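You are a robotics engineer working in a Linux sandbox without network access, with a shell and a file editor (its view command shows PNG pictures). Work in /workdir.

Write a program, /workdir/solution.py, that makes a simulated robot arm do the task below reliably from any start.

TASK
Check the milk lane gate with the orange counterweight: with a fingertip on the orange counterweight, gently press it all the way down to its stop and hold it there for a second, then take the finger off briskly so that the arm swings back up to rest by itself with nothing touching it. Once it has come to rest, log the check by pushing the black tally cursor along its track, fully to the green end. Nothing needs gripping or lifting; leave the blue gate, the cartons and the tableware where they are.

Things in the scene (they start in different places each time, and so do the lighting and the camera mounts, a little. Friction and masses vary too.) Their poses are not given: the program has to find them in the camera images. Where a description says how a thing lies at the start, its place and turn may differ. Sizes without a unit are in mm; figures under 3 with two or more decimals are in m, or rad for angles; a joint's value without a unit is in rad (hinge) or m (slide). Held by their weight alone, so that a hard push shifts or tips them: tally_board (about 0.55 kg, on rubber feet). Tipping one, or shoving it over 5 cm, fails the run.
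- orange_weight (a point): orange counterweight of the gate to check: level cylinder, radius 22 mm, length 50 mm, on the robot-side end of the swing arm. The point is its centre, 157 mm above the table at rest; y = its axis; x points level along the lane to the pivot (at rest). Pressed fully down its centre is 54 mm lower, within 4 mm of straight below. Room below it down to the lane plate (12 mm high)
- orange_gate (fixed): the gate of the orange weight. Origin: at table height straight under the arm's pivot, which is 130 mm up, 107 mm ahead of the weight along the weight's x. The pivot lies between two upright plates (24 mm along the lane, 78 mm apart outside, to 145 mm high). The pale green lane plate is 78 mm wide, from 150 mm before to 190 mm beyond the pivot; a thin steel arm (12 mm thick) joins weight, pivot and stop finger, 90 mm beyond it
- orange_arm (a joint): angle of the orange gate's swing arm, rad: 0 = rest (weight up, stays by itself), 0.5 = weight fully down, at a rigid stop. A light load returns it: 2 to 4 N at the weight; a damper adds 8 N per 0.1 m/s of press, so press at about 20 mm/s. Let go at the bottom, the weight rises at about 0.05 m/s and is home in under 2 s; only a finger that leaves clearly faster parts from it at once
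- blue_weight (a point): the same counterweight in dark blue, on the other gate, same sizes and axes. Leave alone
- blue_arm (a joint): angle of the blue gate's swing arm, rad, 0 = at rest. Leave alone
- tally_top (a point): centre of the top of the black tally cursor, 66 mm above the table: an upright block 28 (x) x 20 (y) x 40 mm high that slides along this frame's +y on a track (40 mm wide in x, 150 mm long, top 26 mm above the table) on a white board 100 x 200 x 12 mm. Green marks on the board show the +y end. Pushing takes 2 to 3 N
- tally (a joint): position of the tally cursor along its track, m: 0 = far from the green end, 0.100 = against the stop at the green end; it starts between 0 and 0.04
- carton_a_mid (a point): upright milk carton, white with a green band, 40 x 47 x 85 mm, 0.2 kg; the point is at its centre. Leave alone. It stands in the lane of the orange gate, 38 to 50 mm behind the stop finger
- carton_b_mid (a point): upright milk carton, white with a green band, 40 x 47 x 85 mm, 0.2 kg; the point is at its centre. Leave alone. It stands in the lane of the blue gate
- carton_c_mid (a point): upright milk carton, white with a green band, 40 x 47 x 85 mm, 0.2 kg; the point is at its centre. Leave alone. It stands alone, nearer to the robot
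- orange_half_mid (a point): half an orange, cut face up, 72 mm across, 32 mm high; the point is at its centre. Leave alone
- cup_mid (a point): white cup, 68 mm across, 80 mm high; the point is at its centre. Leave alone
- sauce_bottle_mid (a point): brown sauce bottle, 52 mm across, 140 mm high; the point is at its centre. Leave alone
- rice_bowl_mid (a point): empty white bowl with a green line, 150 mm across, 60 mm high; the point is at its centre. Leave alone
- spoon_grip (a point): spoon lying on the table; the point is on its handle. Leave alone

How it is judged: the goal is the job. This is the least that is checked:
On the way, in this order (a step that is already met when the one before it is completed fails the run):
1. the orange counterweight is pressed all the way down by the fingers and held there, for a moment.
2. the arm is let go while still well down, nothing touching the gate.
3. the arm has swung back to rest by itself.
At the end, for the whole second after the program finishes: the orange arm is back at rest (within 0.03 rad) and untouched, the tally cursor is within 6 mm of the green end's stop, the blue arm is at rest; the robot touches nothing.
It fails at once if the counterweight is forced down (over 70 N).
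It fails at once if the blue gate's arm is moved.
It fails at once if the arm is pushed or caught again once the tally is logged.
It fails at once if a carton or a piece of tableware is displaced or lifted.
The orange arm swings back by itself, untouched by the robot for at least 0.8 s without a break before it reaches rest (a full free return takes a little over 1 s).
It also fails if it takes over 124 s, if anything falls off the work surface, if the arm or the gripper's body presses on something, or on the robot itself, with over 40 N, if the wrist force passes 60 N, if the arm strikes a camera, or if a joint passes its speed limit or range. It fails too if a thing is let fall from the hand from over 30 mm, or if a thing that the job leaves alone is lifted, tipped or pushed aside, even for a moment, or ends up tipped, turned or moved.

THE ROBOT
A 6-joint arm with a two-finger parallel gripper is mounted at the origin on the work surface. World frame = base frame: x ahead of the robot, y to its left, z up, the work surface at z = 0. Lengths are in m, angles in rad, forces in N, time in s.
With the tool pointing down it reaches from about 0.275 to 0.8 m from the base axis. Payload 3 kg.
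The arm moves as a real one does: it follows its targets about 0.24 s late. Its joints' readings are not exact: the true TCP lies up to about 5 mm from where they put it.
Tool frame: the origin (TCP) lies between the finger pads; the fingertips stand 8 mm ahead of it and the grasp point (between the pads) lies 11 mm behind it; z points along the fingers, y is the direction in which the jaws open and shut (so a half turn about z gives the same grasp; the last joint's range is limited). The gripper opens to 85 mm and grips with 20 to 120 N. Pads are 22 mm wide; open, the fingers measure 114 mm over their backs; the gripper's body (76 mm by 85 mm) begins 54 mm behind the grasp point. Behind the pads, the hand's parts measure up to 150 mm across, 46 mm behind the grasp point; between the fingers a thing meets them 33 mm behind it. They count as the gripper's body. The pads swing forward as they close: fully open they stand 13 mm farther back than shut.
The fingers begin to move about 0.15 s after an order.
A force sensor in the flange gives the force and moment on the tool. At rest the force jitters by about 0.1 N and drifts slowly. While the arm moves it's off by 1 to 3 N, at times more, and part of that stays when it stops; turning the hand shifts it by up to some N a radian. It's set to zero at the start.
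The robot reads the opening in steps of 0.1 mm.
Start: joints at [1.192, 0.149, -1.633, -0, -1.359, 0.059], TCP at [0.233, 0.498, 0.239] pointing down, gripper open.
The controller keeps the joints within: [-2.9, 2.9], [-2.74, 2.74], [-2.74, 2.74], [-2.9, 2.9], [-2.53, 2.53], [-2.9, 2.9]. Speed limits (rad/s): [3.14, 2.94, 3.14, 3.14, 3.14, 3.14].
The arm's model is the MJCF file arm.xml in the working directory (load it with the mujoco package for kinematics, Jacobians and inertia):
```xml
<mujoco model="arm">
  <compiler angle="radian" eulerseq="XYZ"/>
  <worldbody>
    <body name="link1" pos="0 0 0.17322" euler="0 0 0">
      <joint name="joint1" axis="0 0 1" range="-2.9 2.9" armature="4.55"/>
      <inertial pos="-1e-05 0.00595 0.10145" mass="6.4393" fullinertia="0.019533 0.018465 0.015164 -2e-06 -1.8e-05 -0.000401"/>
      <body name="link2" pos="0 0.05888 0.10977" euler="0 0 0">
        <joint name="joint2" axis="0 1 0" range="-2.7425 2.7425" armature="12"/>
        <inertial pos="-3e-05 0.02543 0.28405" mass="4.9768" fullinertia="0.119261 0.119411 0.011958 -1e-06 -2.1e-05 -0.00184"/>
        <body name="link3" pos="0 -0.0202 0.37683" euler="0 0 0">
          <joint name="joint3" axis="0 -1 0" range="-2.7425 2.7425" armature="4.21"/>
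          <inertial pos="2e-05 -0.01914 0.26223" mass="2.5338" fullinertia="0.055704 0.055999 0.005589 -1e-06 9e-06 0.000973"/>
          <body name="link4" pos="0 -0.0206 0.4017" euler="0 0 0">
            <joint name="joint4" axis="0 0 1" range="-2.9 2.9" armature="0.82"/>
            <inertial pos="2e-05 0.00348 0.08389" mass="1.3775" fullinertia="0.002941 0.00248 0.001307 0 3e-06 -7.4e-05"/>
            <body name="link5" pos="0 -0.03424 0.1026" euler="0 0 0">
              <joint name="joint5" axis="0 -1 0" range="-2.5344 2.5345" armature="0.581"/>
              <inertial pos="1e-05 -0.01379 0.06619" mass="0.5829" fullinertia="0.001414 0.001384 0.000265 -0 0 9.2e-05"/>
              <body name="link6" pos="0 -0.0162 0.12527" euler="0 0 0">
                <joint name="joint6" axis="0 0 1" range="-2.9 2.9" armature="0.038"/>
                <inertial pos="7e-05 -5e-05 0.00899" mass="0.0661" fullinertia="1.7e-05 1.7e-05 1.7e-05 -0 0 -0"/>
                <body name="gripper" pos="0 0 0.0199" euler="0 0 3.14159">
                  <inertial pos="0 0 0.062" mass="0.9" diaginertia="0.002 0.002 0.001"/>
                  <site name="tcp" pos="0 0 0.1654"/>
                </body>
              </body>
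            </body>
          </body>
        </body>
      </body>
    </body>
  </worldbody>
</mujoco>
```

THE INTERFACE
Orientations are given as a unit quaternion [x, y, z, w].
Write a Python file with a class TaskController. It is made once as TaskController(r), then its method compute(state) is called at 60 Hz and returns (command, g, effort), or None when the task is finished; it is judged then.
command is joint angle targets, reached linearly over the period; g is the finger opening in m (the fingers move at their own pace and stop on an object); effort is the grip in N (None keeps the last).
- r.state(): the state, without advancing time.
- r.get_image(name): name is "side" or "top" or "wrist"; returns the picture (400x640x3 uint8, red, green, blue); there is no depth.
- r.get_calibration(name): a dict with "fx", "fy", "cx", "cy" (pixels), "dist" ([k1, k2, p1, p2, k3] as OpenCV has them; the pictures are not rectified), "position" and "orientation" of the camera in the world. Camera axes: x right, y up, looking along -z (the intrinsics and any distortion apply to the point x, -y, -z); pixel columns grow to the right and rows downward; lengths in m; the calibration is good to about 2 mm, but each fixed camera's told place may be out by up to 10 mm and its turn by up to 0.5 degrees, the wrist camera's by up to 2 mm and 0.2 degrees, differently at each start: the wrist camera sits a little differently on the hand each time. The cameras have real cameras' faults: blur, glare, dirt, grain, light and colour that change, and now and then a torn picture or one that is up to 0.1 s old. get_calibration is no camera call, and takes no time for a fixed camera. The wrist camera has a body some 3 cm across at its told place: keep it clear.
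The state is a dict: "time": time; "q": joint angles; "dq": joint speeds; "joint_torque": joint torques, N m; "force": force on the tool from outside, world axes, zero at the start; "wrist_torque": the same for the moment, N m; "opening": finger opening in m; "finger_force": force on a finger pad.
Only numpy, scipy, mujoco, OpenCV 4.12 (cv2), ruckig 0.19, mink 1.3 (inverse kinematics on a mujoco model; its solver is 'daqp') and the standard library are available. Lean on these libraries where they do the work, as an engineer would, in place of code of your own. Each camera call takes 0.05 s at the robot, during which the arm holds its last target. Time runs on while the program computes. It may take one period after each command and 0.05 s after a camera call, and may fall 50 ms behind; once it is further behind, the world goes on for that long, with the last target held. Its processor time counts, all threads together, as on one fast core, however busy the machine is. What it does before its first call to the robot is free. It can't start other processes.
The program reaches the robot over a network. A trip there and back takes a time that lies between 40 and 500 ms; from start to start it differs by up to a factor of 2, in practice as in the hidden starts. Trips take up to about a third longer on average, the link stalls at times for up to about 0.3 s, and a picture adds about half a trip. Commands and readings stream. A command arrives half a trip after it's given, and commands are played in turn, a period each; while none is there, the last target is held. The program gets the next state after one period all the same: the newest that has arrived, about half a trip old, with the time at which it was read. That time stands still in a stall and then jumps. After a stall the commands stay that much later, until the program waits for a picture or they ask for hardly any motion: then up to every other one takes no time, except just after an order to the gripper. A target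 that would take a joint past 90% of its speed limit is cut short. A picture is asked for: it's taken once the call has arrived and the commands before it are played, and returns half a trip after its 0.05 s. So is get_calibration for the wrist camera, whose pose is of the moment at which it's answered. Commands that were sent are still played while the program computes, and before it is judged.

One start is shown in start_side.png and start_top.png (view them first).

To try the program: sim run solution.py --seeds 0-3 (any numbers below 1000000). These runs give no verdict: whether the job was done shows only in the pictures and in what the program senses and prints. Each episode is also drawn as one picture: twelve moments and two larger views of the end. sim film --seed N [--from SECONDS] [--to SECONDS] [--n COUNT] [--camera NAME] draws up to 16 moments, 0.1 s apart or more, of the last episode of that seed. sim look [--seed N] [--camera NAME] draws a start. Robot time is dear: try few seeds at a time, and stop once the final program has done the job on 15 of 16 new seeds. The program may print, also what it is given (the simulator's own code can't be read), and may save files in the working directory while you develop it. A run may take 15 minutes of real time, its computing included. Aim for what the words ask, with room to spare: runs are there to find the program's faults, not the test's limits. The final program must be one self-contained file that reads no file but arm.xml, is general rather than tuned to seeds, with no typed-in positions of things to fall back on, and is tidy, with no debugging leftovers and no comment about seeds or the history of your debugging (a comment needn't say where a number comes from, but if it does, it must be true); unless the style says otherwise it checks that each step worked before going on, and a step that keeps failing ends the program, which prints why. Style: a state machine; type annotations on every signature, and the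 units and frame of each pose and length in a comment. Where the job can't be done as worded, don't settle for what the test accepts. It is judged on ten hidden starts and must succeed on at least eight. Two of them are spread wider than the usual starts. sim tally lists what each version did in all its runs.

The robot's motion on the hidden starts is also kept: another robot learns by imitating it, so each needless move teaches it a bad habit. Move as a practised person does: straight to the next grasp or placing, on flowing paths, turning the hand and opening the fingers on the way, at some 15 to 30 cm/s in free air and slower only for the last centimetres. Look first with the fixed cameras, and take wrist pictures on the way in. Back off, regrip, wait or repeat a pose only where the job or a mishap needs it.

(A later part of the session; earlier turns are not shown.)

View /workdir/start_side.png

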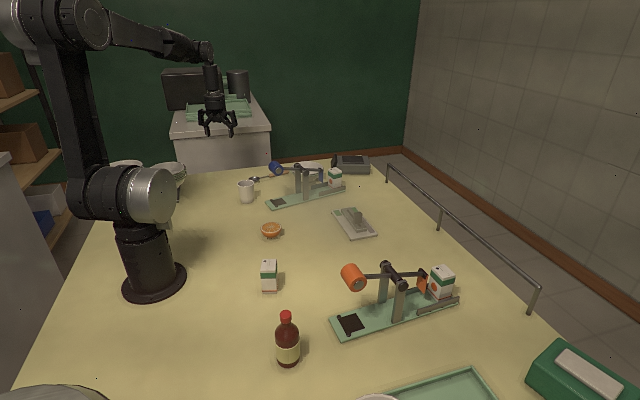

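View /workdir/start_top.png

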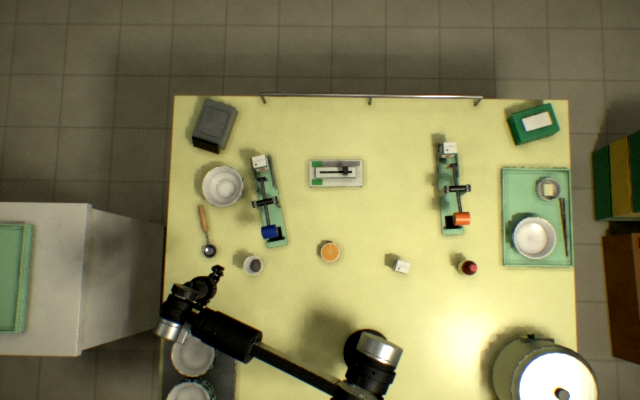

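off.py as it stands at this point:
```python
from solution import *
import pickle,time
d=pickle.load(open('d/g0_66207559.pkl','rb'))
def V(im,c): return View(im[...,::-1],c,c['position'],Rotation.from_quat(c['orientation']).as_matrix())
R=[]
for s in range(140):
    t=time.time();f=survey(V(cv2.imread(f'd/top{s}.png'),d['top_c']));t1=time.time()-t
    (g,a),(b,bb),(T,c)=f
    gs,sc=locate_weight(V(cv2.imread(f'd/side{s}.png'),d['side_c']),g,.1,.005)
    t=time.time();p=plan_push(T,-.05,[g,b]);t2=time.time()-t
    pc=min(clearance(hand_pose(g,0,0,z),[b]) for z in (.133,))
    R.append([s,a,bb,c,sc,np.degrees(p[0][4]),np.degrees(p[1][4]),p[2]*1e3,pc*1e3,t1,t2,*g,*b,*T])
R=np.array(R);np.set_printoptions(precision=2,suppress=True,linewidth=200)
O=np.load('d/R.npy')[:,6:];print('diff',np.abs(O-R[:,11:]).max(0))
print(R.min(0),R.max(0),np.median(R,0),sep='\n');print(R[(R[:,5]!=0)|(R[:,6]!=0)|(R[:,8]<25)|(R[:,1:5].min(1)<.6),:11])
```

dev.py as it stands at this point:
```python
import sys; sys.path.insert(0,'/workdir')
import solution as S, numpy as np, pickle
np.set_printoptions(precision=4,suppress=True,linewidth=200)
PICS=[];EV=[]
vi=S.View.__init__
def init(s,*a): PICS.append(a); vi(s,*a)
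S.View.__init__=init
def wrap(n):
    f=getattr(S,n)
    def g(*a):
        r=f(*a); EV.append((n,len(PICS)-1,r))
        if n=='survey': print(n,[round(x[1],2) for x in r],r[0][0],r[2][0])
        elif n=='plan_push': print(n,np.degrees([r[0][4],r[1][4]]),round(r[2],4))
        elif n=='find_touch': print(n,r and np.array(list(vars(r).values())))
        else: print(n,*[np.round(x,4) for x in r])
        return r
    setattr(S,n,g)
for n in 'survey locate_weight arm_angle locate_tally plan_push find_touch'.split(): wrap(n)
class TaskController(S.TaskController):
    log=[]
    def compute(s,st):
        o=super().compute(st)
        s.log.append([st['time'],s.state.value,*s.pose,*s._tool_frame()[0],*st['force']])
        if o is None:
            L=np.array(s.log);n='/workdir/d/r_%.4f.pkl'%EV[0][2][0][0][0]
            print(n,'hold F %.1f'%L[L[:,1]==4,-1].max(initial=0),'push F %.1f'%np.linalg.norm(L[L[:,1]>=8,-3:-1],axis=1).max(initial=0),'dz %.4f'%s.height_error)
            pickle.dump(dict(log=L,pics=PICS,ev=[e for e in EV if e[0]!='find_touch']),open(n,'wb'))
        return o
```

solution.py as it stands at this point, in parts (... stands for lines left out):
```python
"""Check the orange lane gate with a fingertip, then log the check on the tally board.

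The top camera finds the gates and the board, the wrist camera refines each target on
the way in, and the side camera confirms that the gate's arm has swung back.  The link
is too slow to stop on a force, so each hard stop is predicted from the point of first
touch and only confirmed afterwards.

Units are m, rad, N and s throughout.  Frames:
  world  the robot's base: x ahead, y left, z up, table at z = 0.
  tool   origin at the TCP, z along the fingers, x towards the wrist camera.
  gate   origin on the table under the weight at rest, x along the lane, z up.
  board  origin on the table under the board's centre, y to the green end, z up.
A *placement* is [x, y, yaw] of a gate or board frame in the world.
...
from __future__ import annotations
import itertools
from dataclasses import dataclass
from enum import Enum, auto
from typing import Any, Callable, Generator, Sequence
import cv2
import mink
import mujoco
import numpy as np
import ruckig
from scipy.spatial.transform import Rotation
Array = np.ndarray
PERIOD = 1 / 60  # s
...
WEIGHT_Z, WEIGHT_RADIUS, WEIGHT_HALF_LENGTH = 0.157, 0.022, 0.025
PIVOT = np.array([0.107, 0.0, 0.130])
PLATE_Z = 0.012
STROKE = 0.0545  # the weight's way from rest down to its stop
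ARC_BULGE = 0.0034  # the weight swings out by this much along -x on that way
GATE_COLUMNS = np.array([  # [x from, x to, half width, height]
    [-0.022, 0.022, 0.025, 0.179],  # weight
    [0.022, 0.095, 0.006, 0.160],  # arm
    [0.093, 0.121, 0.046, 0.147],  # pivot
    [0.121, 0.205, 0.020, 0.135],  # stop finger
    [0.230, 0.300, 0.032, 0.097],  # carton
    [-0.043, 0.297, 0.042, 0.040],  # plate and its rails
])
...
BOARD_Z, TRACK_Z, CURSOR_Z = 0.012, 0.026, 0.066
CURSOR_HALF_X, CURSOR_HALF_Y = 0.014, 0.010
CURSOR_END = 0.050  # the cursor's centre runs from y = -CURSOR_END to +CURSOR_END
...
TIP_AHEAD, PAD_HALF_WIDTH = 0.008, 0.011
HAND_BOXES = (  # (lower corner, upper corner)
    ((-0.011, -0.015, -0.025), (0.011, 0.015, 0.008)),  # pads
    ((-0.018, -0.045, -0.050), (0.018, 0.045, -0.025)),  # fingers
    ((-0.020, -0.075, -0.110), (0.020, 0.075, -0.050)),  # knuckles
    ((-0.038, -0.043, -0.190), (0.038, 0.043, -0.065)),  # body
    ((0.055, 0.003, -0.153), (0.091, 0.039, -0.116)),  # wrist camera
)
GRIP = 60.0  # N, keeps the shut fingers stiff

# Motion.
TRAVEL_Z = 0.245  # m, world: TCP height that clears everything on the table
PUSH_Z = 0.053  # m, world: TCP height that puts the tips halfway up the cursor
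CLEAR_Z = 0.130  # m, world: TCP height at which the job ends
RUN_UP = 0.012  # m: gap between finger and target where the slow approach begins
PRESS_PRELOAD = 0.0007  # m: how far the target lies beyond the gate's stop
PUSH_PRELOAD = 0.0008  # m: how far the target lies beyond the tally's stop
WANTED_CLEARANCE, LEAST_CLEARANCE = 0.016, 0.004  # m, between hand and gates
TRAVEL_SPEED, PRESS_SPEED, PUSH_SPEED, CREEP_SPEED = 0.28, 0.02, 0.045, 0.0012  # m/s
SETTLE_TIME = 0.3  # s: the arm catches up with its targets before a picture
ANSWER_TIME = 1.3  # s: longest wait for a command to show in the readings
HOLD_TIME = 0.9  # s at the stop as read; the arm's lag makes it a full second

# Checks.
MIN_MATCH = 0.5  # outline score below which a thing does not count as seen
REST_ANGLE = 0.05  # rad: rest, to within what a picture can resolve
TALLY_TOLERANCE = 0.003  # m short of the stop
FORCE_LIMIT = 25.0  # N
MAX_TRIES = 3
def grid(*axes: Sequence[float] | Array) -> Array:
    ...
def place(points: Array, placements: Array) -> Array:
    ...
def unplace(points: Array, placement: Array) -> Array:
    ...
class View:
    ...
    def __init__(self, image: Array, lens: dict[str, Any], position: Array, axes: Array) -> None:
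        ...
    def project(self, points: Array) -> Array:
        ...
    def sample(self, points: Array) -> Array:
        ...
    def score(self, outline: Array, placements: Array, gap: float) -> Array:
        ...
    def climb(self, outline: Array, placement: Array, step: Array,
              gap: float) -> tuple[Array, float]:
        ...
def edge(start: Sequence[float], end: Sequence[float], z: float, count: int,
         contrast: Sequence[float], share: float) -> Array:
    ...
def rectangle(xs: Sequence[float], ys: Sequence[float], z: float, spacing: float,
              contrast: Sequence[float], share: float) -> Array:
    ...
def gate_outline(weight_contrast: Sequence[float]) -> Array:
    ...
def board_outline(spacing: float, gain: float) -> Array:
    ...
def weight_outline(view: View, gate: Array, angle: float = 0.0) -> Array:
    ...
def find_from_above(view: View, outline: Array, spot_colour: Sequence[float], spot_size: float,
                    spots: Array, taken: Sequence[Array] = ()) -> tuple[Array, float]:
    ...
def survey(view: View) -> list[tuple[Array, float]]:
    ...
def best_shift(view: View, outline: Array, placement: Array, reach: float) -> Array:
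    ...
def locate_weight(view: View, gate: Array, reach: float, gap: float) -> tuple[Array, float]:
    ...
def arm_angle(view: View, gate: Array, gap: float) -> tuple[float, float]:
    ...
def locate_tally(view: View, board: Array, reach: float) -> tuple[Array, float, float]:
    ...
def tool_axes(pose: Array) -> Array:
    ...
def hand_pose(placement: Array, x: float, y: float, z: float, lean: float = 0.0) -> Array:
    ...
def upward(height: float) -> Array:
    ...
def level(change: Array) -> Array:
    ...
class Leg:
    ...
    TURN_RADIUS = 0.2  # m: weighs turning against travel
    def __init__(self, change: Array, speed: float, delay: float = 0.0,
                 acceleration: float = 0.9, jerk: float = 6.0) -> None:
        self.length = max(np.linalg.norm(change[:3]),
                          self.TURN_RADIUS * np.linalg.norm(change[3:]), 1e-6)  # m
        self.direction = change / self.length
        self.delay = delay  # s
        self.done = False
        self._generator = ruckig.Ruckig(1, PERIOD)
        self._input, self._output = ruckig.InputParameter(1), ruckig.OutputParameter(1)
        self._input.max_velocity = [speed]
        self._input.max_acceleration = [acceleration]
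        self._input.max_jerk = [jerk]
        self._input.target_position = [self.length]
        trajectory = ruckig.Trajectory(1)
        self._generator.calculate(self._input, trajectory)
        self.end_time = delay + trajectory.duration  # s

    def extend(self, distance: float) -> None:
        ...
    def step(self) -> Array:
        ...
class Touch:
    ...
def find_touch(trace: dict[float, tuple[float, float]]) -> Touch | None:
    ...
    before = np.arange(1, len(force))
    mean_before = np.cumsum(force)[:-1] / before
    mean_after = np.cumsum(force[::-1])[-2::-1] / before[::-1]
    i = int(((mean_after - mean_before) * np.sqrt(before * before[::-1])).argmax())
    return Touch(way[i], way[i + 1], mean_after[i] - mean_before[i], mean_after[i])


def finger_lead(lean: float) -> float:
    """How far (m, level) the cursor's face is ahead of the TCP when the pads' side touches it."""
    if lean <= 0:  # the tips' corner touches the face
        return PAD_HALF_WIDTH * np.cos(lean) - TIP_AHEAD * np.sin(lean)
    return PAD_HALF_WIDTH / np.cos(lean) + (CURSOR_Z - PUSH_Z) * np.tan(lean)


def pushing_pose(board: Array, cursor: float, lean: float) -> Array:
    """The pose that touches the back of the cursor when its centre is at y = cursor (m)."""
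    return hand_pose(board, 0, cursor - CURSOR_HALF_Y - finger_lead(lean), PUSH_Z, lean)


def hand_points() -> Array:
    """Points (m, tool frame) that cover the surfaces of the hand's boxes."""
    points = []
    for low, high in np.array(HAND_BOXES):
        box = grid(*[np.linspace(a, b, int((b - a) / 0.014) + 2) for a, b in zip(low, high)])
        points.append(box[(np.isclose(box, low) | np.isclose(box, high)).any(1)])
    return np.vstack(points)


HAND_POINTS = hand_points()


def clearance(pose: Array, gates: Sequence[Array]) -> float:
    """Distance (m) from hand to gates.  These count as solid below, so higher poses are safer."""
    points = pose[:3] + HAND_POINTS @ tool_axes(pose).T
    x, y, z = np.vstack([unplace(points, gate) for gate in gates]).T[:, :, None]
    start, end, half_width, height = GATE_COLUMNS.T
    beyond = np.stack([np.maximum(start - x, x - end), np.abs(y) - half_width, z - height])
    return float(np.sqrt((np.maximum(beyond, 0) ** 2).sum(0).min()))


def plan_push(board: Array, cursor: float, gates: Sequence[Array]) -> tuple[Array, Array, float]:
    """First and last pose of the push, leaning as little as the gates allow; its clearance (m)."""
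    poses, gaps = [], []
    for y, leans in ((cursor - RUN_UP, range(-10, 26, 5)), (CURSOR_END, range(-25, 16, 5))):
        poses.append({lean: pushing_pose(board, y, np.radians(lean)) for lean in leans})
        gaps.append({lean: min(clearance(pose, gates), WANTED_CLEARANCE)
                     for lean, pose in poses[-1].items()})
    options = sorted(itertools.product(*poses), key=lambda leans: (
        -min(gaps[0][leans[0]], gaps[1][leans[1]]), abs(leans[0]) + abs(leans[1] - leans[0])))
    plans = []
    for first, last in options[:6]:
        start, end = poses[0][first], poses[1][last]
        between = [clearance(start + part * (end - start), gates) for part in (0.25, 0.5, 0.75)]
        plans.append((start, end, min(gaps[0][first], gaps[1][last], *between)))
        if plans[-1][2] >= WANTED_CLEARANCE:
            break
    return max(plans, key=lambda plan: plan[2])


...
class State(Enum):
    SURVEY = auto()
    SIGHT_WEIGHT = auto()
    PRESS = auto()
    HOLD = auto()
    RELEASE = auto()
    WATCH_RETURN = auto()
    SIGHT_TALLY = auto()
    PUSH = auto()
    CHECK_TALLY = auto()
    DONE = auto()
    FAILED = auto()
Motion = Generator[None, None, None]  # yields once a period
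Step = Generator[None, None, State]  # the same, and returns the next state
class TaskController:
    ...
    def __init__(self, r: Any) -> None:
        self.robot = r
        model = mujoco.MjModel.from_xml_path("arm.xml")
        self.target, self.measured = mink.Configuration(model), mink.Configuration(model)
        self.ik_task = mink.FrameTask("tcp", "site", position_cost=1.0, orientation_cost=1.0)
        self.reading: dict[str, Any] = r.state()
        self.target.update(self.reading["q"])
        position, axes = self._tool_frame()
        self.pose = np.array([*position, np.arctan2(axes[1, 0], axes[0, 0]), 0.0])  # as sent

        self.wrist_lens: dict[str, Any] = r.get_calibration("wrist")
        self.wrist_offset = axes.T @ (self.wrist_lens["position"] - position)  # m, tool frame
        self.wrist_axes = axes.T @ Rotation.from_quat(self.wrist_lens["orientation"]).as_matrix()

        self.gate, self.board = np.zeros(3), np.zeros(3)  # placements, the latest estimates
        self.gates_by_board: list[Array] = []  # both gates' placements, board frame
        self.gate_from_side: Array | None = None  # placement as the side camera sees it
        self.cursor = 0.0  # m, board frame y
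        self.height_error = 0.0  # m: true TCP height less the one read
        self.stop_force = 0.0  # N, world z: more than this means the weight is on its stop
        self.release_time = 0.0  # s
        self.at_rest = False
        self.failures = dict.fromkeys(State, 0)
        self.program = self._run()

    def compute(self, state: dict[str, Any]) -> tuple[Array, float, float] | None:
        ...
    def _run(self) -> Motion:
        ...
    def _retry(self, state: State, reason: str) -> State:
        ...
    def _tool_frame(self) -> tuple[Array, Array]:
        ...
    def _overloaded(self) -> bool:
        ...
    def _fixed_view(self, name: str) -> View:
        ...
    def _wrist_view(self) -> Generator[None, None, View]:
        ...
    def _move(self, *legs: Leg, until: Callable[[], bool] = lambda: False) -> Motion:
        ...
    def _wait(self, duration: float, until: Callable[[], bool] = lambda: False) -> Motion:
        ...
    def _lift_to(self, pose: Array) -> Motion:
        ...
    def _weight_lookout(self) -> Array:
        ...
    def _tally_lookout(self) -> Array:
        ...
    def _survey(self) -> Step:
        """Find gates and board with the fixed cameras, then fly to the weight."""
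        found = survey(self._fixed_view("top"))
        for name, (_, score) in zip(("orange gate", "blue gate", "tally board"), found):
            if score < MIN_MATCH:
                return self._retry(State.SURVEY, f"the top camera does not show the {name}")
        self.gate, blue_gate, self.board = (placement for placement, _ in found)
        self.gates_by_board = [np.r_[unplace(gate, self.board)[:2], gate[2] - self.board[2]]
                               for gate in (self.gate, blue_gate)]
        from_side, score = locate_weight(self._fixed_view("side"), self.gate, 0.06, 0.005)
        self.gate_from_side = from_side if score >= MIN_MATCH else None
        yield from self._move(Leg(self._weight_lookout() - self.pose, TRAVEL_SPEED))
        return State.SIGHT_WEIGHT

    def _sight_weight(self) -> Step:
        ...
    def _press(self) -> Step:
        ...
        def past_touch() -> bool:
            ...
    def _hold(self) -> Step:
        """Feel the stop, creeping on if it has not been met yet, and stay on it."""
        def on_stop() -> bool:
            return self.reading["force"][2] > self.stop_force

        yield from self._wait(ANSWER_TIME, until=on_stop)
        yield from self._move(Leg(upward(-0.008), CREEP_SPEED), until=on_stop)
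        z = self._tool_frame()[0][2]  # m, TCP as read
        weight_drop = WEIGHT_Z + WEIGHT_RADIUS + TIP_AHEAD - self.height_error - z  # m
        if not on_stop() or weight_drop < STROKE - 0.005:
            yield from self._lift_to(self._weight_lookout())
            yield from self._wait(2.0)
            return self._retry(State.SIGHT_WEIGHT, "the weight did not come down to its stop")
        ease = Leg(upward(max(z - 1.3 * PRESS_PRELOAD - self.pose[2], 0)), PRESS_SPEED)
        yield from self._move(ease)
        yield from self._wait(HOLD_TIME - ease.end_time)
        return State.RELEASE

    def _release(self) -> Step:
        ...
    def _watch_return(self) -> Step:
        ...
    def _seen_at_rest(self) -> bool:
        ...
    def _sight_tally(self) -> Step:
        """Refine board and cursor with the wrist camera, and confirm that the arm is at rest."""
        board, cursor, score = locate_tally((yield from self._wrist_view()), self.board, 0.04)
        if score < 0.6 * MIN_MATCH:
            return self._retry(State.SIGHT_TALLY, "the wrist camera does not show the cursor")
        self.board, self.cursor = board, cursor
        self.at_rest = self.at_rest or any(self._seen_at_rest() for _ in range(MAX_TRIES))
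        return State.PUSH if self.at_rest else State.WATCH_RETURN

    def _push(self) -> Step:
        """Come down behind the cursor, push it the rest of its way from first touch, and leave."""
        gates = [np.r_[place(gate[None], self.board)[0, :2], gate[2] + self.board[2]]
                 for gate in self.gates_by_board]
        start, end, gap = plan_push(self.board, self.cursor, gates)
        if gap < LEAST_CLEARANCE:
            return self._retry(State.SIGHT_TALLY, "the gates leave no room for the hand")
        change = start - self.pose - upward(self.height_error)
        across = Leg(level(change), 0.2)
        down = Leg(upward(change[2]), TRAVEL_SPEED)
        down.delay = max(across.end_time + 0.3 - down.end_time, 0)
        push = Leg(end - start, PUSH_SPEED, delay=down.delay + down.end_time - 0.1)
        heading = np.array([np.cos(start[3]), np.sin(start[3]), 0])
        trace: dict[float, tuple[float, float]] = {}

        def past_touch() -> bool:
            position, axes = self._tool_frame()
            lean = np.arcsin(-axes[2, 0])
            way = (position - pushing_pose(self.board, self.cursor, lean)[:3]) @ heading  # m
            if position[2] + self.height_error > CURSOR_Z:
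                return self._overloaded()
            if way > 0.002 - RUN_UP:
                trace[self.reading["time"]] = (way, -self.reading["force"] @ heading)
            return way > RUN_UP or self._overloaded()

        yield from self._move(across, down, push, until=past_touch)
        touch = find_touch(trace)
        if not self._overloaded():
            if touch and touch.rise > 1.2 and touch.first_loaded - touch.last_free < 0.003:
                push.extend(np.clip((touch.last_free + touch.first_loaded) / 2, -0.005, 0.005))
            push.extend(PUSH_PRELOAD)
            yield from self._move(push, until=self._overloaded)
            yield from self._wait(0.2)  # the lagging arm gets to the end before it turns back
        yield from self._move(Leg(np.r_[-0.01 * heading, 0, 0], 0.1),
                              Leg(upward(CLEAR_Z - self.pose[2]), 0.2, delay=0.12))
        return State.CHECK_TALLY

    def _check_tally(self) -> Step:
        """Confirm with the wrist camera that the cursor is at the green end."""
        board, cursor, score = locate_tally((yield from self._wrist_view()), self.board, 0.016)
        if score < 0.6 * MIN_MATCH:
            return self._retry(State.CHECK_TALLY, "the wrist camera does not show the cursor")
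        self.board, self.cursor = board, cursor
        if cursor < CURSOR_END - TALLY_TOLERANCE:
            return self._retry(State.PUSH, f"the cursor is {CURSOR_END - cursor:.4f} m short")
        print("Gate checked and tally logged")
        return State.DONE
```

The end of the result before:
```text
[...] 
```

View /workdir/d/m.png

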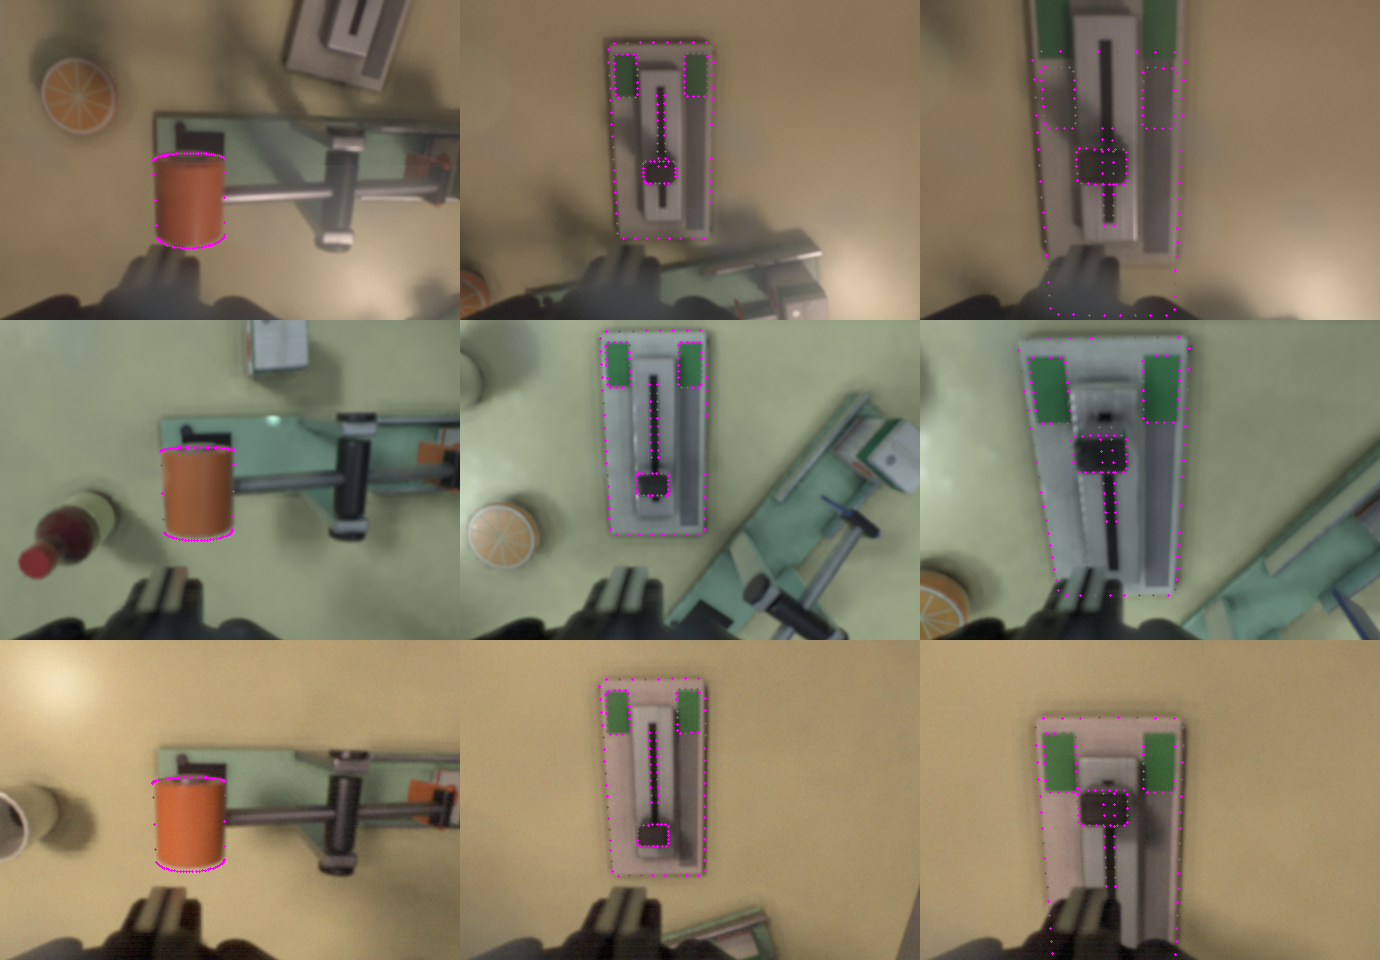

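```bash
cd /workdir; cat > pl.py <<'E'
import pickle,sys,numpy as np
for f in sys.argv[1:]:
    d=pickle.load(open(f'd/r_{f}.pkl','rb'));L=d['log'];b,c,_=[e[2] for e in d['ev'] if e[0]=='locate_tally'][0]
    h=np.array([-np.sin(b[2]),np.cos(b[2])]);n=np.array([h[1],-h[0]]);print(f,c)
    L=L[(L[:,1]>=8)&(L[:,9]<.07)]
    for k in range(0,len(L)-4,5):
        l=L[k:k+5].mean(0);print('t%.2f y%6.1f x%5.1f z%5.1f  F %4.1f  side %4.1f up %4.1f'%(l[0],(l[7:9]-b[:2])@h*1e3,(l[7:9]-b[:2])@n*1e3,l[9]*1e3,-l[10:12]@h,l[10:12]@n,l[12]))
E
python pl.py 0.4396 0.3538 0.4610; sim film --seed 28 --from 15 --to 20 --n 12 --camera wrist
```

```text
0.4396 -0.013999999999999964
t16.44 y -44.6 x -0.5 z 64.7  F -0.7  side  0.5 up -0.2
t16.59 y -44.7 x -0.3 z 55.6  F -0.3  side  0.5 up  0.3
t16.69 y -44.8 x -0.4 z 51.7  F  0.2  side  0.3 up  0.3
t16.77 y -44.3 x -1.2 z 49.2  F  0.6  side  0.4 up  0.2
t16.87 y -40.1 x -0.8 z 48.6  F  0.3  side -0.0 up -0.3
t16.93 y -36.1 x -0.1 z 49.1  F  1.3  side  0.1 up -1.2
t16.98 y -33.3 x  0.3 z 49.4  F  1.6  side -0.4 up -1.1
t17.07 y -27.6 x  0.9 z 49.7  F  1.2  side  0.1 up -1.0
t17.17 y -21.8 x  1.0 z 50.0  F  0.8  side  0.2 up -1.1
t17.28 y -16.6 x  0.5 z 50.2  F  1.1  side  0.5 up -1.3
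t17.35 y -13.5 x  0.3 z 50.2  F  1.5  side  0.4 up -1.4
t17.40 y -11.3 x  0.3 z 50.2  F  1.6  side  0.2 up -1.3
t17.50 y  -6.7 x  0.2 z 50.3  F  1.5  side -0.1 up -1.4
t17.62 y  -1.4 x  0.1 z 50.3  F  1.5  side  0.4 up -0.8
t17.72 y   2.9 x  0.1 z 50.3  F  1.6  side  0.0 up -1.0
t17.79 y   6.3 x  0.1 z 50.3  F  1.7  side  0.4 up -0.9
t17.88 y  10.0 x  0.0 z 50.4  F  1.4  side  0.0 up -1.0
t17.97 y  14.1 x  0.0 z 50.4  F  1.7  side  0.2 up -0.8
t18.04 y  17.6 x  0.0 z 50.4  F  1.0  side  0.2 up -1.0
t18.12 y  20.6 x  0.0 z 50.3  F  0.8  side  0.3 up -0.6
t18.21 y  23.6 x  0.0 z 50.3  F  1.0  side  0.5 up -0.6
t18.30 y  25.1 x -0.0 z 50.3  F  1.5  side  0.3 up -0.1
t18.37 y  25.6 x -0.0 z 50.3  F  1.5  side  0.4 up -0.3
t18.45 y  25.7 x -0.0 z 50.3  F  1.5  side  0.6 up -0.5
t18.54 y  25.7 x -0.0 z 50.3  F  1.2  side  0.4 up -0.5
t18.62 y  25.7 x -0.1 z 50.5  F  0.7  side  0.8 up -0.6
t18.71 y  24.3 x -0.9 z 53.1  F -0.3  side  0.3 up -0.5
t18.76 y  22.4 x -1.5 z 57.6  F -0.0  side  0.7 up -1.0
0.3538 -0.03474999999999998
t18.94 y -70.3 x  1.1 z 65.3  F -1.1  side  1.3 up -0.0
t19.04 y -70.0 x  0.6 z 57.5  F -1.0  side  1.4 up  0.2
t19.15 y -68.6 x -0.4 z 53.0  F -0.6  side  1.0 up  0.3
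t19.23 y -67.6 x -1.7 z 50.8  F -0.6  side  1.3 up -0.0
t19.31 y -64.8 x -2.1 z 49.3  F -0.4  side  0.6 up  0.6
t19.40 y -60.2 x -0.7 z 49.5  F  0.3  side  0.4 up -0.5
t19.50 y -54.4 x  1.1 z 50.0  F  0.3  side  0.2 up -0.5
t19.58 y -50.6 x  1.6 z 50.3  F  0.9  side  0.9 up -0.6
t19.63 y -48.3 x  1.4 z 50.4  F  0.9  side  1.5 up -0.7
t19.73 y -44.0 x  0.9 z 50.4  F  0.9  side  1.4 up -0.6
t19.82 y -39.5 x  0.6 z 50.4  F  1.1  side  1.5 up -0.6
t19.93 y -35.0 x  0.4 z 50.4  F  1.0  side  1.7 up -0.4
t20.01 y -31.4 x  0.3 z 50.4  F  0.9  side  1.5 up -0.4
t20.08 y -27.8 x  0.2 z 50.4  F  0.9  side  1.4 up -0.5
t20.15 y -24.7 x  0.2 z 50.4  F  1.0  side  1.5 up -0.5
t20.19 y -22.9 x  0.1 z 50.4  F  1.2  side  1.6 up -0.1
t20.29 y -18.7 x  0.1 z 50.4  F  0.7  side  1.6 up -0.5
t20.42 y -12.8 x  0.1 z 50.4  F  0.7  side  1.9 up -0.4
t20.50 y  -9.0 x  0.0 z 50.4  F  0.7  side  1.1 up -0.7
t20.57 y  -5.7 x  0.0 z 50.4  F  0.9  side  1.2 up -0.6
t20.65 y  -2.3 x  0.0 z 50.4  F  1.1  side  1.5 up -0.8
t20.73 y   1.2 x  0.0 z 50.4  F  1.2  side  1.4 up -0.8
t20.81 y   4.8 x  0.0 z 50.4  F  1.5  side  1.5 up -0.8
t20.91 y   9.3 x  0.0 z 50.4  F  0.5  side  1.2 up -0.2
t20.99 y  12.8 x  0.0 z 50.4  F  0.9  side  1.3 up -0.2
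t21.04 y  15.3 x  0.0 z 50.4  F  1.0  side  1.5 up -0.7
t21.13 y  19.3 x  0.0 z 50.4  F  1.1  side  1.7 up -0.4
t21.23 y  22.6 x  0.1 z 50.3  F  1.2  side  1.6 up  0.4
t21.34 y  24.7 x  0.0 z 50.3  F  1.1  side  2.0 up  0.4
t21.42 y  25.3 x  0.0 z 50.3  F  0.7  side  1.9 up  0.2
t21.49 y  25.4 x  0.0 z 50.3  F  0.9  side  1.8 up  0.0
t21.56 y  25.4 x  0.0 z 50.3  F  0.8  side  1.9 up -0.0
t21.63 y  25.3 x -0.1 z 50.3  F -0.0  side  1.7 up  0.5
t21.71 y  24.3 x -1.0 z 51.0  F -1.1  side  0.9 up -0.5
t21.78 y  22.4 x -2.0 z 55.6  F -1.4  side  0.7 up -1.1
0.4610 -0.038749999999999986
t16.73 y -72.9 x  0.5 z 64.2  F  0.3  side  0.4 up -0.6
t16.84 y -72.7 x -0.2 z 56.0  F  0.5  side  0.0 up  0.0
t16.93 y -72.5 x -0.7 z 53.2  F  0.3  side  0.1 up  0.4
t17.01 y -71.0 x -1.3 z 51.5  F  0.9  side -0.1 up  0.2
t17.10 y -66.6 x -1.6 z 49.5  F  0.3  side  0.1 up  0.2
t17.18 y -61.6 x -1.8 z 47.6  F  0.2  side  0.3 up  0.2
t17.25 y -57.7 x -1.9 z 46.5  F  0.6  side -0.3 up  0.2
t17.34 y -53.2 x -1.7 z 46.6  F  2.0  side -0.8 up -1.8
t17.43 y -48.9 x -1.1 z 47.8  F  1.9  side -0.7 up -1.8
t17.49 y -45.7 x -0.7 z 48.7  F  1.9  side -0.5 up -1.9
t17.53 y -43.8 x -0.5 z 49.1  F  2.1  side -0.6 up -1.9
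t17.63 y -39.5 x -0.2 z 49.7  F  2.0  side -0.7 up -1.9
t17.75 y -34.0 x -0.1 z 50.0  F  1.7  side -0.6 up -2.2
t17.79 y -32.3 x -0.0 z 50.0  F  2.1  side -0.5 up -2.6
t17.86 y -29.0 x -0.0 z 50.1  F  2.4  side -0.6 up -1.8
t17.97 y -24.1 x  0.0 z 50.2  F  1.9  side -0.6 up -1.6
t18.07 y -19.4 x  0.0 z 50.2  F  2.0  side -0.3 up -2.1
t18.17 y -14.9 x  0.1 z 50.2  F  2.2  side  0.2 up -2.6
t18.22 y -13.0 x  0.1 z 50.2  F  2.3  side  0.1 up -2.2
t18.29 y  -9.5 x  0.1 z 50.2  F  2.5  side  0.2 up -2.4
t18.41 y  -4.3 x  0.1 z 50.2  F  1.8  side -0.0 up -2.3
t18.47 y  -1.4 x  0.1 z 50.3  F  2.0  side  0.4 up -2.4
t18.53 y   1.3 x  0.1 z 50.3  F  2.2  side  0.5 up -2.7
t18.62 y   5.1 x  0.1 z 50.3  F  2.2  side  0.6 up -2.4
t18.70 y   8.8 x  0.2 z 50.3  F  2.4  side  0.4 up -2.0
t18.76 y  11.7 x  0.2 z 50.3  F  2.4  side  0.8 up -2.1
t18.83 y  14.8 x  0.2 z 50.3  F  2.4  side  0.9 up -1.8
t18.94 y  19.8 x  0.2 z 50.3  F  2.1  side  0.8 up -1.1
t19.05 y  24.7 x  0.1 z 50.3  F  1.9  side  0.9 up -1.5
t19.17 y  29.4 x  0.1 z 50.3  F  1.9  side  1.0 up -1.5
t19.27 y  31.7 x  0.1 z 50.3  F  1.8  side  1.4 up -1.6
t19.33 y  32.4 x  0.1 z 50.3  F  1.9  side  1.5 up -1.4
t19.36 y  32.6 x  0.1 z 50.3  F  1.9  side  1.4 up -1.3
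t19.50 y  32.9 x  0.1 z 50.3  F  1.8  side  1.2 up -0.6
t19.58 y  32.9 x  0.1 z 50.3  F  1.9  side  1.3 up -0.7
t19.66 y  32.8 x  0.1 z 50.3  F  1.1  side  0.7 up -0.9
t19.75 y  31.2 x -0.7 z 51.9  F  0.5  side -0.3 up -0.6
t19.84 y  28.7 x -2.3 z 56.6  F  0.1  side  0.0 up -0.5
picture: /workdir/pics/part_0_28.png
```

```bash
cd /workdir; python - <<'E'
s=open('solution.py').read()
def rep(a,b):
    global s
    assert s.count(a)==1,a
    s=s.replace(a,b)
rep('''is too slow to stop on a force, so each hard stop is predicted from the point of first
touch and only confirmed afterwards.
''','''is too slow to stop on a force, so hard stops are predicted and confirmed afterwards:
the gate's from the height of first touch, the tally's from the wrist picture.

The board slides almost as easily as its cursor.  So the finger leans over the cursor
and slips down its back while pushing, which bears the board down on its feet.
''')
rep('''PUSH_Z = 0.053  # m, world: TCP height that puts the tips halfway up the cursor
''','''PUSH_FROM_Z, PUSH_TO_Z = 0.069, 0.045  # m, world: TCP height at the start and end of the push
PUSH_LEAN = 10  # degrees, where the gates leave room for it
''')
rep("PUSH_PRELOAD = 0.0008","PUSH_PRELOAD = 0.001")
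rep("PRESS_PRELOAD = 0.0007","PRESS_PRELOAD = 0.0008")
rep("0.016, 0.004  #","0.016, 0.002  #")
a=s.index("def finger_lead");b=s.index("def hand_points")
s=s[:a]+'''def pushing_pose(board: Array, cursor: float, z: float, lean: float) -> Array:
    """The pose at height z (m) that touches the back of the cursor centred at y = cursor (m)."""
    if lean > 0:  # the pads' side meets the cursor's top edge
        lead = PAD_HALF_WIDTH / np.cos(lean) + (CURSOR_Z - z) * np.tan(lean)
    else:  # the tips' corner meets its face
        lead = PAD_HALF_WIDTH * np.cos(lean) - TIP_AHEAD * np.sin(lean)
    return hand_pose(board, 0, cursor - CURSOR_HALF_Y - lead, z, lean)


'''+s[b:]
rep('''    """First and last pose of the push, leaning as little as the gates allow; its clearance (m)."""
    poses, gaps = [], []
    for y, leans in ((cursor - RUN_UP, range(-10, 36, 5)), (CURSOR_END, range(-25, 16, 5))):
        poses.append({lean: pushing_pose(board, y, np.radians(lean)) for lean in leans})'''.replace('36','26'),
'''    """First and last pose of the push, leaning as the gates allow, and its clearance (m)."""
    first_z = min(PUSH_FROM_Z, PUSH_TO_Z + 0.4 * (CURSOR_END - cursor + RUN_UP))
    poses, gaps = [], []
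    for y, z in ((cursor - RUN_UP, first_z), (CURSOR_END + PUSH_PRELOAD, PUSH_TO_Z)):
        poses.append({lean: pushing_pose(board, y, z, np.radians(lean))
                      for lean in range(-15, 21, 5)})  # degrees; more would wedge the finger''')
rep('''        -min(gaps[0][leans[0]], gaps[1][leans[1]]), abs(leans[0]) + abs(leans[1] - leans[0])))''',
'''        -min(gaps[0][leans[0]], gaps[1][leans[1]]),
        abs(leans[0] - PUSH_LEAN) + abs(leans[1] - PUSH_LEAN) + 2 * abs(leans[1] - leans[0])))''')
rep('''        self.gates_by_board: list[Array] = []  # both gates' placements, board frame
''','''        self.obstacles = np.zeros((2, 3))  # both gates' placements, for clearance at the board
''')
rep('''        self.gates_by_board = [np.r_[unplace(gate, self.board)[:2], gate[2] - self.board[2]]
                               for gate in (self.gate, blue_gate)]
''','''        self.obstacles = np.array([self.gate, blue_gate])
''')
rep('''        self.board, self.cursor = board, cursor
        self.at_rest =''','''        self.obstacles[:, :2] += (board - self.board)[:2]  # the top camera's error at this spot
        self.board, self.cursor = board, cursor
        self.at_rest =''')
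a=s.index("    def _push(");b=s.index("    def _check_tally")
s=s[:a]+'''    def _push(self) -> Step:
        """Come down behind the cursor, push it to its stop, and lift clear."""
        start, end, gap = plan_push(self.board, self.cursor, self.obstacles)
        if gap < LEAST_CLEARANCE:
            return self._retry(State.SIGHT_TALLY, "the gates leave no room for the hand")
        change = start - self.pose - upward(self.height_error)
        across = Leg(level(change), 0.2)
        down = Leg(upward(change[2]), TRAVEL_SPEED)
        down.start_at(max(across.end_time + 0.3 - down.end_time, 0))
        push = Leg(end - start, PUSH_SPEED, delay=down.end_time - 0.1)
        yield from self._move(across, down, push, until=self._overloaded)
        yield from self._wait(0.15)  # the lagging arm gets to the end before it turns back
        back = -0.01 * np.array([np.cos(end[3]), np.sin(end[3]), 0, 0, 0])
        yield from self._move(Leg(back, 0.1), Leg(upward(CLEAR_Z - self.pose[2]), 0.2, delay=0.15))
        return State.CHECK_TALLY

'''+s[b:]
rep("self.board, 0.016)","self.board, 0.04)")
rep('''        self.end_time = delay + trajectory.duration  # s
''','''        self.duration = trajectory.duration  # s

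    @property
    def end_time(self) -> float:
        """When (s from now) a leg that has not yet begun will end."""
        return self.delay + self.duration
''')
rep("down.start_at(max(across.end_time + 0.3 - down.end_time, 0))","down.delay = max(across.end_time + 0.3 - down.duration, 0)")
rep("HOLD_TIME - ease.end_time","HOLD_TIME - ease.duration")
rep("gates: Sequence[Array]) -> float","gates: Array) -> float")
rep("gates: Sequence[Array]) -> tuple","gates: Array) -> tuple")
open('solution.py','w').write(s)
E
python off.py
cat > ph.py <<'E'
import pickle,sys,numpy as np
for f in sys.argv[1:]:
    L=pickle.load(open(f'd/r_{f}.pkl','rb'))['log'];print(f,[(int(L[i,1]),round(float(L[i,0]),1)) for i in np.flatnonzero(np.diff(L[:,1]))+1])
    i=np.argmax(L[:,1]==4);j=np.argmax(L[:,1]==5)
    print(' | '.join('%.2f c%.1f m%.1f F%.1f'%(l[0],l[4]*1e3,l[9]*1e3,l[12]) for l in list(L[i:j+20:8])+list(L[j+20:j+75:2])))
E
python ph.py 0.4396 0.3538 0.4610; sim run dev.py --seeds 28,94,2
```

```text
diff [0.04 0.68 0.72 0.01 0.01 0.11 0.   0.   0.01]
[ 0.    0.64  0.7   0.6   0.43  0.    0.    9.56 50.41  0.08  0.    0.34 -0.4  -0.67  0.35 -0.43 -0.61  0.43 -0.36 -0.7 ]
[139.     0.95   0.97   0.98   0.97  20.    20.    16.   633.25   0.09   0.01   0.59   0.48   0.67   0.61   0.43   0.79   0.7    0.4    0.67]
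[ 69.5    0.85   0.89   0.93   0.87  10.    10.    16.   294.74   0.09   0.     0.46  -0.02   0.03   0.47   0.     0.04   0.56  -0.03   0.02]
[[  0.     0.82   0.89 ... 193.23   0.09   0.  ]
 [  1.     0.83   0.85 ... 125.95   0.09   0.  ]
 [  2.     0.9    0.96 ... 174.08   0.09   0.  ]
 ...
 [137.     0.83   0.8  ... 454.46   0.09   0.  ]
 [138.     0.89   0.95 ... 194.54   0.09   0.  ]
 [139.     0.87   0.89 ... 191.15   0.09   0.  ]]
0.4396 [(2, 4.2), (3, 4.5), (4, 9.4), (5, 11.2), (7, 12.6), (8, 12.9), (9, 18.6), (11, 21.2)]
9.40 c129.4 m145.9 F6.4 | 9.56 c129.4 m142.8 F6.2 | 9.70 c129.4 m139.9 F5.7 | 9.81 c129.4 m137.7 F6.2 | 9.96 c129.4 m134.7 F5.9 | 10.09 c129.4 m132.1 F6.3 | 10.22 c129.4 m130.4 F5.6 | 10.34 c129.4 m130.1 F13.7 | 10.50 c129.4 m130.1 F14.5 | 10.63 c129.4 m130.1 F14.2 | 10.73 c129.4 m130.1 F13.9 | 10.80 c129.4 m130.1 F13.9 | 11.00 c129.4 m130.1 F14.2 | 11.17 c129.4 m130.1 F14.3 | 11.28 c139.5 m130.1 F13.7 | 11.43 c178.2 m130.1 F13.6 | 11.53 c208.2 m130.1 F14.1 | 11.56 c218.2 m130.1 F14.0 | 11.59 c228.0 m130.1 F14.0 | 11.62 c236.4 m130.1 F14.0 | 11.66 c242.0 m130.1 F14.3 | 11.69 c244.4 m130.1 F13.9 | 11.72 c245.0 m130.1 F13.8 | 11.77 c245.0 m130.1 F14.4 | 11.80 c245.0 m130.1 F14.1 | 11.83 c245.0 m130.1 F13.8 | 11.87 c245.0 m130.1 F14.2 | 11.90 c245.0 m130.1 F14.1 | 11.92 c245.0 m130.1 F14.0 | 11.95 c245.0 m130.1 F11.9 | 11.98 c245.0 m130.7 F1.2 | 12.02 c245.0 m132.6 F-1.6 | 12.03 c245.0 m134.2 F-1.4 | 12.05 c245.0 m136.3 F-1.4 | 12.08 c245.0 m141.7 F-1.0 | 12.12 c245.0 m148.5 F-0.8 | 12.15 c245.0 m156.4 F-1.1 | 12.18 c245.0 m162.8 F-1.1 | 12.21 c245.0 m171.7 F0.6 | 12.24 c245.0 m180.9 F0.1 | 12.28 c245.0 m190.2 F0.4 | 12.31 c245.0 m199.1 F1.6 | 12.38 c245.0 m217.0 F1.0 | 12.42 c245.0 m223.6 F1.4
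0.3538 [(2, 5.6), (3, 5.9), (4, 10.9), (5, 12.7), (7, 15.2), (8, 15.5), (9, 21.6), (10, 21.9)]
10.86 c129.3 m146.1 F7.2 | 11.00 c129.3 m143.3 F6.2 | 11.12 c129.3 m140.8 F6.0 | 11.26 c129.3 m138.1 F5.3 | 11.40 c129.3 m135.3 F5.6 | 11.54 c129.3 m132.5 F6.5 | 11.63 c129.3 m131.1 F6.1 | 11.80 c129.3 m130.0 F10.8 | 11.90 c129.3 m130.0 F10.7 | 12.00 c129.3 m130.0 F10.6 | 12.22 c129.3 m130.0 F10.6 | 12.35 c129.3 m130.0 F10.7 | 12.46 c129.3 m130.0 F10.9 | 12.55 c129.3 m130.0 F10.8 | 12.72 c129.6 m130.0 F11.1 | 12.85 c153.1 m130.0 F10.8 | 13.01 c193.1 m130.0 F11.0 | 13.02 c208.1 m130.0 F10.9 | 13.05 c218.1 m130.0 F10.7 | 13.08 c227.9 m130.0 F10.9 | 13.12 c236.3 m130.0 F10.7 | 13.15 c241.9 m130.0 F11.0 | 13.22 c244.4 m130.0 F10.9 | 13.26 c245.0 m130.0 F10.9 | 13.29 c245.0 m130.0 F10.7 | 13.30 c245.0 m130.0 F10.9 | 13.30 c245.0 m130.0 F10.9 | 13.32 c245.0 m130.0 F10.7 | 13.36 c245.0 m130.0 F10.8 | 13.39 c245.0 m130.0 F10.9 | 13.43 c245.0 m130.0 F10.9 | 13.53 c245.0 m130.0 F10.5 | 13.56 c245.0 m130.0 F10.4 | 13.57 c245.0 m130.1 F6.5 | 13.57 c245.0 m130.1 F6.5 | 13.61 c245.0 m131.0 F-0.5 | 13.64 c245.0 m133.6 F-1.6 | 13.68 c245.0 m138.1 F-1.9 | 13.71 c245.0 m144.4 F-1.5 | 13.78 c245.0 m162.5 F-0.8 | 13.82 c245.0 m171.5 F-0.3 | 13.85 c245.0 m180.7 F-0.0 | 13.88 c245.0 m189.9 F0.1 | 13.92 c245.0 m198.7 F0.9 | 13.95 c245.0 m206.8 F0.9
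0.4610 [(2, 3.5), (3, 3.9), (4, 8.9), (5, 10.7), (7, 13.0), (8, 13.3), (9, 19.6), (10, 19.9)]
8.87 c129.2 m145.4 F5.6 | 8.97 c129.2 m143.4 F5.8 | 9.10 c129.2 m140.8 F5.8 | 9.22 c129.2 m138.3 F6.1 | 9.38 c129.2 m135.2 F5.6 | 9.45 c129.2 m133.7 F5.9 | 9.66 c129.2 m130.4 F5.0 | 9.78 c129.2 m129.7 F7.8 | 9.92 c129.2 m129.7 F9.0 | 10.00 c129.2 m129.7 F9.1 | 10.15 c129.2 m129.7 F8.7 | 10.30 c129.2 m129.7 F8.6 | 10.47 c129.2 m129.7 F8.9 | 10.57 c129.2 m129.7 F8.8 | 10.74 c129.2 m129.7 F8.7 | 10.87 c148.0 m129.7 F9.0 | 11.01 c187.9 m129.7 F8.8 | 11.06 c207.9 m129.7 F9.1 | 11.06 c217.9 m129.7 F9.1 | 11.08 c227.7 m129.7 F8.7 | 11.12 c236.2 m129.7 F9.0 | 11.15 c241.9 m129.7 F8.8 | 11.18 c244.4 m129.7 F8.8 | 11.28 c245.0 m129.7 F8.6 | 11.31 c245.0 m129.7 F8.8 | 11.33 c245.0 m129.7 F8.8 | 11.33 c245.0 m129.7 F8.8 | 11.33 c245.0 m129.7 F8.8 | 11.37 c245.0 m129.7 F8.9 | 11.40 c245.0 m129.7 F9.1 | 11.43 c245.0 m129.7 F8.8 | 11.47 c245.0 m129.7 F8.9 | 11.57 c245.0 m130.4 F-0.6 | 11.61 c245.0 m132.6 F-2.5 | 11.64 c245.0 m136.9 F-2.7 | 11.68 c245.0 m143.0 F-2.6 | 11.71 c245.0 m150.5 F-2.2 | 11.74 c245.0 m159.0 F-1.2 | 11.76 c245.0 m163.4 F-0.5 | 11.76 c245.0 m163.4 F-0.5 | 11.78 c245.0 m168.0 F0.2 | 11.81 c245.0 m177.3 F0.0 | 11.84 c245.0 m186.6 F-0.6 | 11.88 c245.0 m195.7 F-0.1 | 11.97 c245.0 m216.0 F1.0
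seed 28: ran (21.35 s, 0.06 s of it while the program computed)
  peaks (forces smoothed over 0.04 s; joint_speed as a share of its limit): {'wrist_N': 15.76, 'joint_speed': 0.3}
  printed:
    survey [0.92, 0.91, 0.93] [0.4396 0.0889 0.1621] [ 0.5664  0.2872 -0.0736]
    locate_weight [0.4398 0.0747 0.1621] 0.9076
    locate_weight [0.4434 0.0775 0.1621] 0.7523
    find_touch [0.0024 0.0029 6.3472 7.1527]
    locate_tally [ 0.5681  0.2768 -0.0711] -0.014 0.5978
    arm_angle 0.0 0.9052
    plan_push [10. 10.] 0.016
    locate_tally [ 0.5673  0.2759 -0.0686] 0.0523 0.6527
    Gate checked and tally logged
    /workdir/d/r_0.4396.pkl hold F 15.5 push F 3.1 dz 0.0026
seed 94: ran (22.16 s, 0.05 s of it while the program computed)
  peaks (forces smoothed over 0.04 s; joint_speed as a share of its limit): {'wrist_N': 10.87, 'joint_speed': 0.23}
  printed:
    survey [0.69, 0.8, 0.9] [ 0.461   0.3208 -0.2419] [ 0.6302 -0.0616  0.1023]
    locate_weight [ 0.4655  0.3379 -0.2419] 0.7398
    locate_weight [ 0.4621  0.3187 -0.2419] 0.8419
    find_touch [0.0026 0.0029 6.6723 6.6907]
    locate_tally [ 0.6264 -0.0675  0.1117] -0.0385 0.6305
    arm_angle 0.0 0.7477
    plan_push [10. 10.] 0.016
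    locate_tally [ 0.6259 -0.065   0.1142] 0.0483 0.7141
    Gate checked and tally logged
    /workdir/d/r_0.4610.pkl hold F 9.7 push F 3.1 dz 0.0028
seed 2: ran (24.46 s)
  peaks (forces smoothed over 0.04 s; joint_speed as a share of its limit): {'wrist_N': 9.5, 'joint_speed': 0.28}
  printed:
    survey [0.92, 0.96, 0.96] [ 0.4465  0.2785 -0.5085] [ 0.5636 -0.1807  0.114 ]
    locate_weight [ 0.453   0.2893 -0.5085] 0.819
    locate_weight [ 0.4423  0.2719 -0.5085] 0.8272
    find_touch [0.0025 0.0028 5.8503 6.3347]
    locate_tally [ 0.5537 -0.1911  0.1196] -0.0357 0.4086
    arm_angle 0.0 0.8043
    plan_push [0. 0.] 0.016
    locate_tally [ 0.5541 -0.1805  0.1221] 0.0388 0.498
    CHECK_TALLY: the cursor is 0.0112 m short; trying again
    plan_push [0. 0.] 0.016
    locate_tally [ 0.5541 -0.1806  0.1218] 0.05 0.5008
    Gate checked and tally logged
    /workdir/d/r_0.4465.pkl hold F 9.6 push F 2.3 dz 0.0026
seed 2 drawn, picture: /workdir/pics/film_10_2.png
seed 28 drawn, picture: /workdir/pics/film_10_28.png
seed 94 drawn, picture: /workdir/pics/film_10_94.png
3 run
```

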